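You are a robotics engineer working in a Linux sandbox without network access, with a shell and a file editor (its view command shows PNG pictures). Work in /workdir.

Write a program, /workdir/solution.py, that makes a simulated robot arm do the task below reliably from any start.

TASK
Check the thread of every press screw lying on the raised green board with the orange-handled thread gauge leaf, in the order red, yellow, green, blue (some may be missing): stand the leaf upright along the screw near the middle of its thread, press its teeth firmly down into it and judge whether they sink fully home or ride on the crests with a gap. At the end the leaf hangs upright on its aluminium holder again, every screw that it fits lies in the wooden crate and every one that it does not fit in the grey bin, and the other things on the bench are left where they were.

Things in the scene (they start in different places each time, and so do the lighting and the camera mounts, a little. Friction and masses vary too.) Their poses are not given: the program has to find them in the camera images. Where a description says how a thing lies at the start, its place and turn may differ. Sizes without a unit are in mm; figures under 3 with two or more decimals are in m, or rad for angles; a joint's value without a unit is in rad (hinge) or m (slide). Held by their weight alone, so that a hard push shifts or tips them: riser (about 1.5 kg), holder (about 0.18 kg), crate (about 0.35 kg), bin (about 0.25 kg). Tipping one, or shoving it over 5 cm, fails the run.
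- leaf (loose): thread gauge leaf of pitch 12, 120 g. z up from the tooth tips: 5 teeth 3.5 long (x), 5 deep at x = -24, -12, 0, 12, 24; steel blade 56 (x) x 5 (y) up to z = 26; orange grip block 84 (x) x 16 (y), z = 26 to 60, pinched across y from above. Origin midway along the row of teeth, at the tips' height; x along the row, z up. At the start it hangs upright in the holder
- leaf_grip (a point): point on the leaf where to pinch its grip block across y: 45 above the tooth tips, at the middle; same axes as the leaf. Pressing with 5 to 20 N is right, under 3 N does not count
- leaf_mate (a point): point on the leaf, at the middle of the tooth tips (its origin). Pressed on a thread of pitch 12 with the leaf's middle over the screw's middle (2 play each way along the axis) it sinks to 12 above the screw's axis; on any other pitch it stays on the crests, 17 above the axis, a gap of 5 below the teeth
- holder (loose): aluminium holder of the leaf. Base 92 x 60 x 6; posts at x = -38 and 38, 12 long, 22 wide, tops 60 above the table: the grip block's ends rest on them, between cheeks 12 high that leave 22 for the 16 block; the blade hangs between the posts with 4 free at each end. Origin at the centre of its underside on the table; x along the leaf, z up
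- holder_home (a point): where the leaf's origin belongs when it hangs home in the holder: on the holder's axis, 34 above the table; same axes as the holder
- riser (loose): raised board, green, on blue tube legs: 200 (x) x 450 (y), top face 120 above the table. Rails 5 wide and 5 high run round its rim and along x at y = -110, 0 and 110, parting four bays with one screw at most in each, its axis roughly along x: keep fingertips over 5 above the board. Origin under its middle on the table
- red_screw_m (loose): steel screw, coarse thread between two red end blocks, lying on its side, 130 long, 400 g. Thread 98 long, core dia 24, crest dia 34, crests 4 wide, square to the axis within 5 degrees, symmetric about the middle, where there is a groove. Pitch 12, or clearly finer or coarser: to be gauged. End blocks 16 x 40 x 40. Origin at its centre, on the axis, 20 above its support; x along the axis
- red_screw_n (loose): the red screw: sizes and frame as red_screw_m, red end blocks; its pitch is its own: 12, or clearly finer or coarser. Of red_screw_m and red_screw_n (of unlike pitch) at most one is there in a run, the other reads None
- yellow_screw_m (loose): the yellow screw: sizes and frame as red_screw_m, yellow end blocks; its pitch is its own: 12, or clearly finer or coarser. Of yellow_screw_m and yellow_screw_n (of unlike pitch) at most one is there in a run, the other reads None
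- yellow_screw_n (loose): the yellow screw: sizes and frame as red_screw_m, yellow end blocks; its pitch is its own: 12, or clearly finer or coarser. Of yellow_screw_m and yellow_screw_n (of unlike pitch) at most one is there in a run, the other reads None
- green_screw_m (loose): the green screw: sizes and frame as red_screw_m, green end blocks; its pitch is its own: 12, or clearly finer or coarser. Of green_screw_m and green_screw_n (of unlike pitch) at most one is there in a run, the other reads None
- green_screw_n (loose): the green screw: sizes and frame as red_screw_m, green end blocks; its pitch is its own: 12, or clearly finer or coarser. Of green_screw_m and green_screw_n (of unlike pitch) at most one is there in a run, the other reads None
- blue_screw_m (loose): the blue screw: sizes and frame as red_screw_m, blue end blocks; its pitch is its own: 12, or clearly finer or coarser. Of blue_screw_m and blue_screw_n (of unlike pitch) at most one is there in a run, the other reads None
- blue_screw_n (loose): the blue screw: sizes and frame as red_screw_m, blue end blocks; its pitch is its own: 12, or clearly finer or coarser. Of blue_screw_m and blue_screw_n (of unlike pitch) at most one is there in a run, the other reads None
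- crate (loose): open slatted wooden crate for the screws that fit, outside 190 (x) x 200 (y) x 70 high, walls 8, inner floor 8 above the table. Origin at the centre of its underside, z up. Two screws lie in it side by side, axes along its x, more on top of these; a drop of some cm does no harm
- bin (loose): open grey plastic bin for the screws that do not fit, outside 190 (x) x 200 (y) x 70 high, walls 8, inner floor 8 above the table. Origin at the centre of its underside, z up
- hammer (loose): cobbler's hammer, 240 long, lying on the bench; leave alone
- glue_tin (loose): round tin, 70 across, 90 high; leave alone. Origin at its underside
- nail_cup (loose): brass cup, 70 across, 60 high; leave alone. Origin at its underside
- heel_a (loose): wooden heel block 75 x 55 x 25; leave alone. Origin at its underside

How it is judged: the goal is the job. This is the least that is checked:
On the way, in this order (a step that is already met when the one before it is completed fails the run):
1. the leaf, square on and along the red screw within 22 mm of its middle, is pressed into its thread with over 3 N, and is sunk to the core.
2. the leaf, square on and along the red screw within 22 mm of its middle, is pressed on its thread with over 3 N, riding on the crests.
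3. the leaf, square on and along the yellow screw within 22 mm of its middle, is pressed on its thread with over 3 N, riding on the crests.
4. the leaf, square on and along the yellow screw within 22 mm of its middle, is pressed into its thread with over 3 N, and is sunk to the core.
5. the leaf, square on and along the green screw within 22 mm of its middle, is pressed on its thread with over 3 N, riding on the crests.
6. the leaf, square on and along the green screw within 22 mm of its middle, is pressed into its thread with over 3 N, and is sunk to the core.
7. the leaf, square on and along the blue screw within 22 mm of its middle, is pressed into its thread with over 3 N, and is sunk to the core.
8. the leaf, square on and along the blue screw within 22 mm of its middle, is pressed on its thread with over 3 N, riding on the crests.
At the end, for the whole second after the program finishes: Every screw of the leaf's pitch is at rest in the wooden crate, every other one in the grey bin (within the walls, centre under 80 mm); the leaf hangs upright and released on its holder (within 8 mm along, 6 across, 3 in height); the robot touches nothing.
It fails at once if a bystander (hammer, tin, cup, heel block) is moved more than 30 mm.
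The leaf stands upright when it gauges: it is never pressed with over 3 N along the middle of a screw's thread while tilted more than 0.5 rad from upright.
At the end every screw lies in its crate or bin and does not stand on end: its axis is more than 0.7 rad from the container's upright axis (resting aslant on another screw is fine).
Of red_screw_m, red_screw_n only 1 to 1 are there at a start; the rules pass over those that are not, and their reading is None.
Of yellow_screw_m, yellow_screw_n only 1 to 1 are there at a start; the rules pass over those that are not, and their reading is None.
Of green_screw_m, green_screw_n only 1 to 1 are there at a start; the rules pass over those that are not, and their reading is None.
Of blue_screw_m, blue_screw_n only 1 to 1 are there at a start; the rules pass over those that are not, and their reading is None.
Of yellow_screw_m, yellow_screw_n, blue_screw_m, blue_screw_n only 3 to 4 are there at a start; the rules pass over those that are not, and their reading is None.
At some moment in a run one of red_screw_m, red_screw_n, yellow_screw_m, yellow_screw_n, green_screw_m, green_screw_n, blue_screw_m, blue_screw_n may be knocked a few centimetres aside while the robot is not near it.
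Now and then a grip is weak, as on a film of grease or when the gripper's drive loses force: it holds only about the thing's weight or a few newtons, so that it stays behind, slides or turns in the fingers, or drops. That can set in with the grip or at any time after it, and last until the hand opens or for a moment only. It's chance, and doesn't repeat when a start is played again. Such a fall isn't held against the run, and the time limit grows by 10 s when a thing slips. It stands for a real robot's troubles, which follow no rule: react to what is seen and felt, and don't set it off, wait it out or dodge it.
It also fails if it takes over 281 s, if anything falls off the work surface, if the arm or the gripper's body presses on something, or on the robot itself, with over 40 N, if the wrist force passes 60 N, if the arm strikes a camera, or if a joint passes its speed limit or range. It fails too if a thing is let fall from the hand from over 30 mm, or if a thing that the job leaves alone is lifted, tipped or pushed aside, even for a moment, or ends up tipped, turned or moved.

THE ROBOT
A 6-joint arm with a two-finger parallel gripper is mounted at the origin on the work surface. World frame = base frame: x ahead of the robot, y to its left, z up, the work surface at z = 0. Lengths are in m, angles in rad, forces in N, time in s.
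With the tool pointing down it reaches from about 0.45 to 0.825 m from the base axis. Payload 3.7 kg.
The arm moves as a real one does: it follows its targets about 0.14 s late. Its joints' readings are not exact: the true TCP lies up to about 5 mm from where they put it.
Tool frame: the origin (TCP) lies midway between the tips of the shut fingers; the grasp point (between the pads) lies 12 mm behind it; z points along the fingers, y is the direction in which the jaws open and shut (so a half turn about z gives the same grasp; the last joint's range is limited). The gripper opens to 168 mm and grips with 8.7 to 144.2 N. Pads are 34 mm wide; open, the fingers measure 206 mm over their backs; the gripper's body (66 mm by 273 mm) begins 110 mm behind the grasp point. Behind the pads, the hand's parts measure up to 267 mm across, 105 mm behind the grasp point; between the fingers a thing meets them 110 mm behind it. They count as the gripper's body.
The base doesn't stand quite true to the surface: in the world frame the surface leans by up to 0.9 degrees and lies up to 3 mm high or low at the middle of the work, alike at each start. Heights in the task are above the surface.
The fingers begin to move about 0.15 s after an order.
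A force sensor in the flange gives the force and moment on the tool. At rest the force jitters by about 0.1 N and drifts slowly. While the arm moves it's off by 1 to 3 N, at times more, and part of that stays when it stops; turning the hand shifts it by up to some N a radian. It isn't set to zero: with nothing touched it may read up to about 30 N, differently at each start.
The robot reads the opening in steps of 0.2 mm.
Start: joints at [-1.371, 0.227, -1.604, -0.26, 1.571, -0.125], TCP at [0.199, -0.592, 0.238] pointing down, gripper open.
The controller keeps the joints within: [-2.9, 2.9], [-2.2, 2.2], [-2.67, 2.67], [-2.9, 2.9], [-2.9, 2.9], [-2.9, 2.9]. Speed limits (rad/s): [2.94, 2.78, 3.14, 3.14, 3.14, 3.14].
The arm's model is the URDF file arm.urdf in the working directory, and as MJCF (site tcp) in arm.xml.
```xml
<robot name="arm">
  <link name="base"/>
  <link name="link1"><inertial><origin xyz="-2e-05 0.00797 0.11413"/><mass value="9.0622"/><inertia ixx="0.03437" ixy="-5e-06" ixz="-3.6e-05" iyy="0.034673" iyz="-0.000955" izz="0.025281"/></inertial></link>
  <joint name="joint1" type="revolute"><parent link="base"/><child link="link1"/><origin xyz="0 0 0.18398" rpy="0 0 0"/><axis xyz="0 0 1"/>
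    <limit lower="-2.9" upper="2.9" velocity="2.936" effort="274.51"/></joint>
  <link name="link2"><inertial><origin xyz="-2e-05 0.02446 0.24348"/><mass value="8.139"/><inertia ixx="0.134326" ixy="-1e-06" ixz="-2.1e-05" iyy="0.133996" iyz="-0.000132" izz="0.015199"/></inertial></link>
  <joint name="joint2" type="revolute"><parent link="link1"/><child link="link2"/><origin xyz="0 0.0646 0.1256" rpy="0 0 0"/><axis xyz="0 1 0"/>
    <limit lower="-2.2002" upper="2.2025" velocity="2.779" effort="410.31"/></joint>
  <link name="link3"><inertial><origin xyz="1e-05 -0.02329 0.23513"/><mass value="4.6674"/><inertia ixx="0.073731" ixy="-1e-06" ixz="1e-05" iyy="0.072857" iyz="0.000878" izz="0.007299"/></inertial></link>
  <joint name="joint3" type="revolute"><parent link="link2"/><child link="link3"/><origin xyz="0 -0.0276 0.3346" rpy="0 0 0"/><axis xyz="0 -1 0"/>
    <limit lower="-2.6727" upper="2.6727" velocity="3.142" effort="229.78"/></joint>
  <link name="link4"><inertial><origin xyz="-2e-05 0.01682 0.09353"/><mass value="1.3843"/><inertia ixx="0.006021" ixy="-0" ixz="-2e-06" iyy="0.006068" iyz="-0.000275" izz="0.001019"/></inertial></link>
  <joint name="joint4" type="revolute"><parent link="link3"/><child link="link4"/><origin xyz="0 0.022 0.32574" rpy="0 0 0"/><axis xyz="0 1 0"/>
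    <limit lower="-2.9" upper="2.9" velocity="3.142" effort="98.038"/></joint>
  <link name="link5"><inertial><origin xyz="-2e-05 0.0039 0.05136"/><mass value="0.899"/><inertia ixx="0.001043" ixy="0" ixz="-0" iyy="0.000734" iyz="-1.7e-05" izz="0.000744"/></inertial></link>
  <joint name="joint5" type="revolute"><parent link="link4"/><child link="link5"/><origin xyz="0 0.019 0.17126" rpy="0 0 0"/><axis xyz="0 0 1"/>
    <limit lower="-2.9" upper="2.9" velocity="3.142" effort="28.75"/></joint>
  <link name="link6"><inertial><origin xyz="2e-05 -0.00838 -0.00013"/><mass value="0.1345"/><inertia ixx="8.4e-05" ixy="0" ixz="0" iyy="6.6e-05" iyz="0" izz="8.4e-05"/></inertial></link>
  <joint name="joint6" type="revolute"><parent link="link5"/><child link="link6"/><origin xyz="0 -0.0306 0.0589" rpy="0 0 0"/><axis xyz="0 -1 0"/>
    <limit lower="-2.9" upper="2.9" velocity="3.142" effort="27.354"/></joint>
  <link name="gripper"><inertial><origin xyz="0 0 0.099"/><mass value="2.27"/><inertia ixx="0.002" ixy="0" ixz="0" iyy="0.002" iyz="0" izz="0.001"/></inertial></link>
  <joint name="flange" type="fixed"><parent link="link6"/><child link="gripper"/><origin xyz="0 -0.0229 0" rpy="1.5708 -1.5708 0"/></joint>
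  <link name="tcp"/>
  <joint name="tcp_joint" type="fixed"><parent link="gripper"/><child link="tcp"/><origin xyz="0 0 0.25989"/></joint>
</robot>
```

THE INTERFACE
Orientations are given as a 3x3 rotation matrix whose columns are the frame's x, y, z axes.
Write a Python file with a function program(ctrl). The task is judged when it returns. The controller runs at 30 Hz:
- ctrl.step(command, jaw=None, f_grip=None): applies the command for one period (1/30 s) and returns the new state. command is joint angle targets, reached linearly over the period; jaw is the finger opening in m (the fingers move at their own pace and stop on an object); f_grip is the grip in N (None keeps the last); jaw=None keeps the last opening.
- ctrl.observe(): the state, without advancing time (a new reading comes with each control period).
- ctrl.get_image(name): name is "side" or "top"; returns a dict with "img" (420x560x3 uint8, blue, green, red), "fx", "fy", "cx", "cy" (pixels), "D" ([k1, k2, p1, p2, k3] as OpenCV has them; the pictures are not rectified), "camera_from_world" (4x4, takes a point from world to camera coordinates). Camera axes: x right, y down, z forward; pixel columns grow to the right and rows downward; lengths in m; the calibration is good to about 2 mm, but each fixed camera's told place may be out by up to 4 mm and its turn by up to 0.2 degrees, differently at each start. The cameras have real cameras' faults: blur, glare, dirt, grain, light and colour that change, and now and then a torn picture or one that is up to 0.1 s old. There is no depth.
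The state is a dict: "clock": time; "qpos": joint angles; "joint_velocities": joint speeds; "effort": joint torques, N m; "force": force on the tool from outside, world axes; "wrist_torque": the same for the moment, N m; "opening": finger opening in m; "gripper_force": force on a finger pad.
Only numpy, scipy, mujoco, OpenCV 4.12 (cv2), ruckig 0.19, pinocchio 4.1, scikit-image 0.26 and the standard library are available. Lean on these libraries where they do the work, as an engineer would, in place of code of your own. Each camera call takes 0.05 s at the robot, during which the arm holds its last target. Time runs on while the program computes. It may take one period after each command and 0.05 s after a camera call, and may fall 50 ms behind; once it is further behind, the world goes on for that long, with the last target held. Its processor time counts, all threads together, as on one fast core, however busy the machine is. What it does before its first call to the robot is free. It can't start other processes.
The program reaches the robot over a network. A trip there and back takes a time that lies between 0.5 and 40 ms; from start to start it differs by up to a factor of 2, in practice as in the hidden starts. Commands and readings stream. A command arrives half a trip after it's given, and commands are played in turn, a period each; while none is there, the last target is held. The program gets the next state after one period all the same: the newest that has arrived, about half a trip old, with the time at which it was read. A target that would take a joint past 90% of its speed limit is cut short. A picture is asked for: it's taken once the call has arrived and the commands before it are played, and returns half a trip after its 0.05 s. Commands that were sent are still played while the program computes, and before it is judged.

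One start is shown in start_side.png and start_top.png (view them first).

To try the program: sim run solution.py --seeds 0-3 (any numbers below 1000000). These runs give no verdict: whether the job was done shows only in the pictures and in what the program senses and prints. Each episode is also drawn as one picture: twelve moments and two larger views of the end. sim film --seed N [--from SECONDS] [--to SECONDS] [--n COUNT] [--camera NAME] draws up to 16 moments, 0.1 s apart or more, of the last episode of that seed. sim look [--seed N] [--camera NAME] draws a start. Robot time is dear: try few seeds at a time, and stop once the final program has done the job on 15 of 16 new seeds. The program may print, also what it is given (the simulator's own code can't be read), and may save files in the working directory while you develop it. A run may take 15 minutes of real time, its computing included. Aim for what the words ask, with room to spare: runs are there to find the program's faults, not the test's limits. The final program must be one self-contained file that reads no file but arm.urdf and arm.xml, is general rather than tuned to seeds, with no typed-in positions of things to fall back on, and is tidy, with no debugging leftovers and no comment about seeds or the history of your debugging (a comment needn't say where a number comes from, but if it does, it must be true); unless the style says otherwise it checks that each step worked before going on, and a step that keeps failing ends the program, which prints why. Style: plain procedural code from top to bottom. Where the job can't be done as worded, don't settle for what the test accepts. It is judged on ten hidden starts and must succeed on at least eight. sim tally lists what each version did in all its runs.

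```bash
cd /workdir; ls -la; cat arm.xml; sim --help; nproc
```

View /workdir/start_side.png

View /workdir/start_top.png

```text
total 600
drwxr-xr-x  3 agent agent   4096 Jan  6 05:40 .
drwxr-xr-x 23 root  root    4096 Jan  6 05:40 ..
-rw-r--r--  1 agent agent   3055 Jan  1  1970 arm.urdf
-rw-r--r--  1 agent agent   2089 Jan  1  1970 arm.xml
drwxr-xr-x  2 agent agent   4096 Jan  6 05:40 pics
-rw-r--r--  1 agent agent 358257 Jan  1  1970 start_side.png
-rw-r--r--  1 agent agent 232411 Jan  1  1970 start_top.png
<mujoco model="arm">
  <compiler angle="radian" eulerseq="XYZ"/>
  <worldbody>
    <body name="link1" pos="0 0 0.18398" euler="0 0 0">
      <joint name="joint1" axis="0 0 1" range="-2.9 2.9" armature="11.4"/>
      <inertial pos="-2e-05 0.00797 0.11413" mass="9.0622" fullinertia="0.03437 0.034673 0.025281 -5e-06 -3.6e-05 -0.000955"/>
      <body name="link2" pos="0 0.0646 0.1256" euler="0 0 0">
        <joint name="joint2" axis="0 1 0" range="-2.2002 2.2025" armature="19.7"/>
        <inertial pos="-2e-05 0.02446 0.24348" mass="8.139" fullinertia="0.134326 0.133996 0.015199 -1e-06 -2.1e-05 -0.000132"/>
        <body name="link3" pos="0 -0.0276 0.3346" euler="0 0 0">
          <joint name="joint3" axis="0 -1 0" range="-2.6727 2.6727" armature="4.2"/>
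          <inertial pos="1e-05 -0.02329 0.23513" mass="4.6674" fullinertia="0.073731 0.072857 0.007299 -1e-06 1e-05 0.000878"/>
          <body name="link4" pos="0 0.022 0.32574" euler="0 0 0">
            <joint name="joint4" axis="0 1 0" range="-2.9 2.9" armature="0.714"/>
            <inertial pos="-2e-05 0.01682 0.09353" mass="1.3843" fullinertia="0.006021 0.006068 0.001019 -0 -2e-06 -0.000275"/>
            <body name="link5" pos="0 0.019 0.17126" euler="0 0 0">
              <joint name="joint5" axis="0 0 1" range="-2.9 2.9" armature="0.157"/>
              <inertial pos="-2e-05 0.0039 0.05136" mass="0.899" fullinertia="0.001043 0.000734 0.000744 0 -0 -1.7e-05"/>
              <body name="link6" pos="0 -0.0306 0.0589" euler="0 0 0">
                <joint name="joint6" axis="0 -1 0" range="-2.9 2.9" armature="0.141"/>
                <inertial pos="2e-05 -0.00838 -0.00013" mass="0.1345" fullinertia="8.4e-05 6.6e-05 8.4e-05 0 0 0"/>
                <body name="gripper" pos="0 -0.0229 0" euler="1.5708 -1.5708 0">
                  <inertial pos="0 0 0.099" mass="2.27" diaginertia="0.002 0.002 0.001"/>
                  <site name="tcp" pos="0 0 0.25989"/>
                </body>
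              </body>
            </body>
          </body>
        </body>
      </body>
    </body>
  </worldbody>
</mujoco>usage: sim [-h] {run,look,film,tally} ...

positional arguments:
  {run,look,film,tally}

options:
  -h, --help            show this help message and exit
4
```

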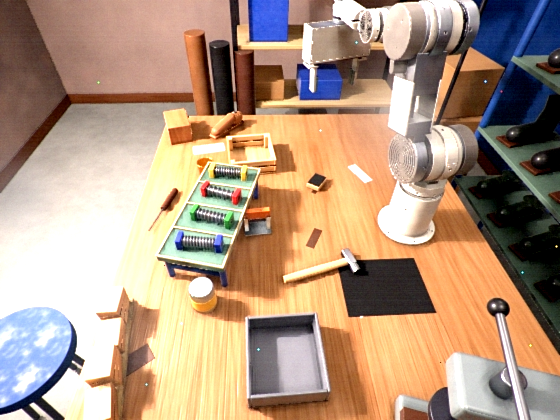

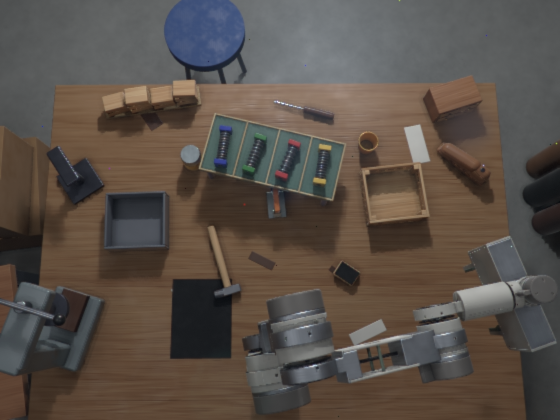

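```bash
cd /workdir; sim run --help; sim look --help; sim film --help; sim tally; ls pics; for s in 1 2 3; do sim look --seed $s; done; ls pics; python -V
```

```text
usage: sim run [-h] [--seeds SEEDS] [--film] program

positional arguments:
  program

options:
  -h, --help     show this help message and exit
  --seeds SEEDS
  --film
usage: sim look [-h] [--seed SEED] [--camera CAMERA]

options:
  -h, --help       show this help message and exit
  --seed SEED
  --camera CAMERA
usage: sim film [-h] [--seed SEED] [--from START] [--to STOP] [--n N]
                [--camera CAMERA]

options:
  -h, --help       show this help message and exit
  --seed SEED
  --from START
  --to STOP
  --n N
  --camera CAMERA
no runs yet
picture: /workdir/pics/look_1.png
picture: /workdir/pics/look_2.png
picture: /workdir/pics/look_3.png
look_1.png
look_2.png
look_3.png
Python 3.13.15
```

View /workdir/pics/look_1.png

View /workdir/pics/look_2.png

View /workdir/pics/look_3.png

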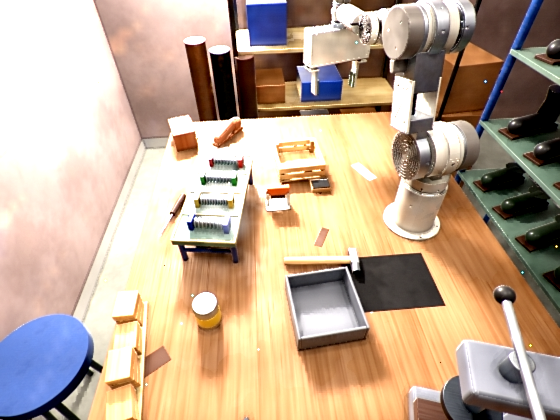

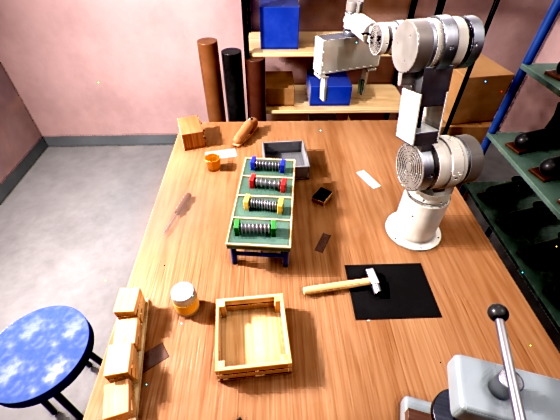

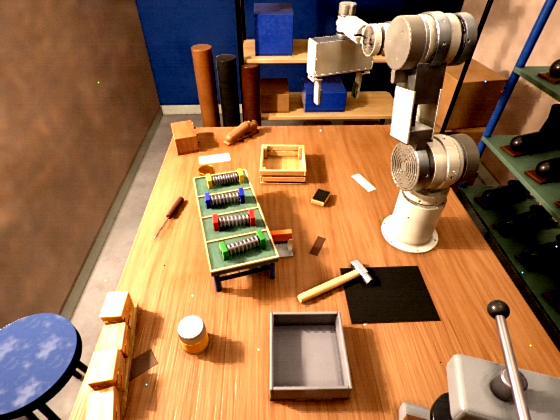

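```bash
cd /workdir; mkdir -p dev data; cat > dev/cap.py <<'E'
import pickle, time, os, numpy as np
def program(ctrl):
    s=ctrl.observe()
    d={'top':[ctrl.get_image('top') for _ in range(5)],'side':[ctrl.get_image('side') for _ in range(5)],'s':s}
    name='data/cap_%d.pkl'%(int(abs(d['top'][0]['camera_from_world'][0,3])*1e7))
    pickle.dump(d,open(name,'wb'))
    print(name, s, ctrl.observe()['clock'])
    for c in ('top','side'):
        print({k:v for k,v in d[c][0].items() if k!='img'})
E
time sim run dev/cap.py --seeds 0-1; ls data pics
```

```text
seed 0: ran (1.82 s)
  peaks (forces smoothed over 0.04 s; joint_speed as a share of its limit): {'wrist_N': 0.04, 'joint_speed': 0.0}
  printed:
    data/cap_5198.pkl {'clock': 0.0, 'qpos': array([-1.37110464,  0.22723368, -1.60495685, -0.25952951,  1.57080002,
           -0.12510253]), 'joint_velocities': array([ 0.00079498, -0.00062619, -0.00213692, -0.0008752 , -0.00155237,
           -0.00016887]), 'effort': array([ 3.42191047e-01, -4.48234761e+01,  3.36274603e+01, -8.82387071e+00,
           -1.05418976e-02,  2.12479620e-02]), 'force': array([  6.09715328,  11.46642048, -19.19015874]), 'wrist_torque': array([ 0.38700155, -0.02657727,  0.10775339]), 'gripper_force': 0.0, 'opening': 0.168} 0.5167
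    {'fx': 535.1266666666667, 'fy': 534.7533333333333, 'cx': 278.65999999999997, 'cy': 213.88666666666666, 'D': array([0., 0., 0., 0., 0.]), 'camera_from_world': array([[-1.77859368e-02, -9.99830520e-01,  4.75316547e-03,
            -5.19854217e-04],
           [-9.78024060e-01,  1.64099324e-02, -2.07845261e-01,
             4.94046444e-01],
           [ 2.07732036e-01, -8.34543287e-03, -9.78150170e-01,
             1.72748032e+00],
           [ 0.00000000e+00,  0.00000000e+00,  0.00000000e+00,
             1.00000000e+00]])}
    {'fx': 342.83375, 'fy': 342.37875, 'cx': 279.4825, 'cy': 208.345, 'D': array([-0.05131,  0.06301, -0.00028,  0.00131, -0.0217 ]), 'camera_from_world': array([[-0.9989443 ,  0.04230761,  0.01789864,  0.48284591],
           [ 0.01594441,  0.68472396, -0.72862808,  0.0745487 ],
           [-0.04308214, -0.72757348, -0.68467566,  1.22941565],
           [ 0.        ,  0.        ,  0.        ,  1.        ]])}
seed 1: ran (1.81 s)
  peaks (forces smoothed over 0.04 s; joint_speed as a share of its limit): {'wrist_N': 0.04, 'joint_speed': 0.0}
  printed:
    data/cap_219306.pkl {'clock': 0.0, 'qpos': array([-1.37110338,  0.22723483, -1.60495861, -0.25953076,  1.57080038,
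           -0.1250992 ]), 'joint_velocities': array([-0.00051935,  0.00030032, -0.0018566 , -0.00016328,  0.00210499,
            0.00148951]), 'effort': array([  0.35371563, -44.89316515,  33.65376337,  -8.81597834,
             0.0481848 ,   0.04948003]), 'force': array([  1.63783346, -11.11116549,  -4.95329562]), 'wrist_torque': array([ 0.03309035, -0.00145167,  0.02403523]), 'gripper_force': 0.0, 'opening': 0.168} 0.5083
    {'fx': 535.1266666666667, 'fy': 534.7533333333333, 'cx': 278.65999999999997, 'cy': 213.88666666666666, 'D': array([0., 0., 0., 0., 0.]), 'camera_from_world': array([[-3.33676164e-02, -9.99442175e-01, -1.39310732e-03,
             2.19306437e-02],
           [-9.76611804e-01,  3.29015660e-02, -2.12477933e-01,
             4.91966835e-01],
           [ 2.12405243e-01, -5.72935714e-03, -9.77164872e-01,
             1.75047119e+00],
           [ 0.00000000e+00,  0.00000000e+00,  0.00000000e+00,
             1.00000000e+00]])}
    {'fx': 342.83375, 'fy': 342.37875, 'cx': 279.4825, 'cy': 208.345, 'D': array([-0.05131,  0.06301, -0.00028,  0.00131, -0.0217 ]), 'camera_from_world': array([[-0.99706898,  0.07538984, -0.01303194,  0.48071342],
           [ 0.06145658,  0.68775878, -0.72333322,  0.04319136],
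           [-0.04556915, -0.72201402, -0.69037614,  1.25149353],
           [ 0.        ,  0.        ,  0.        ,  1.        ]])}
2 run
data:
cap_219306.pkl
cap_5198.pkl

pics:
look_1.png
look_2.png
look_3.png

real	0m3.994s
user	0m0.025s
sys	0m0.000s
```

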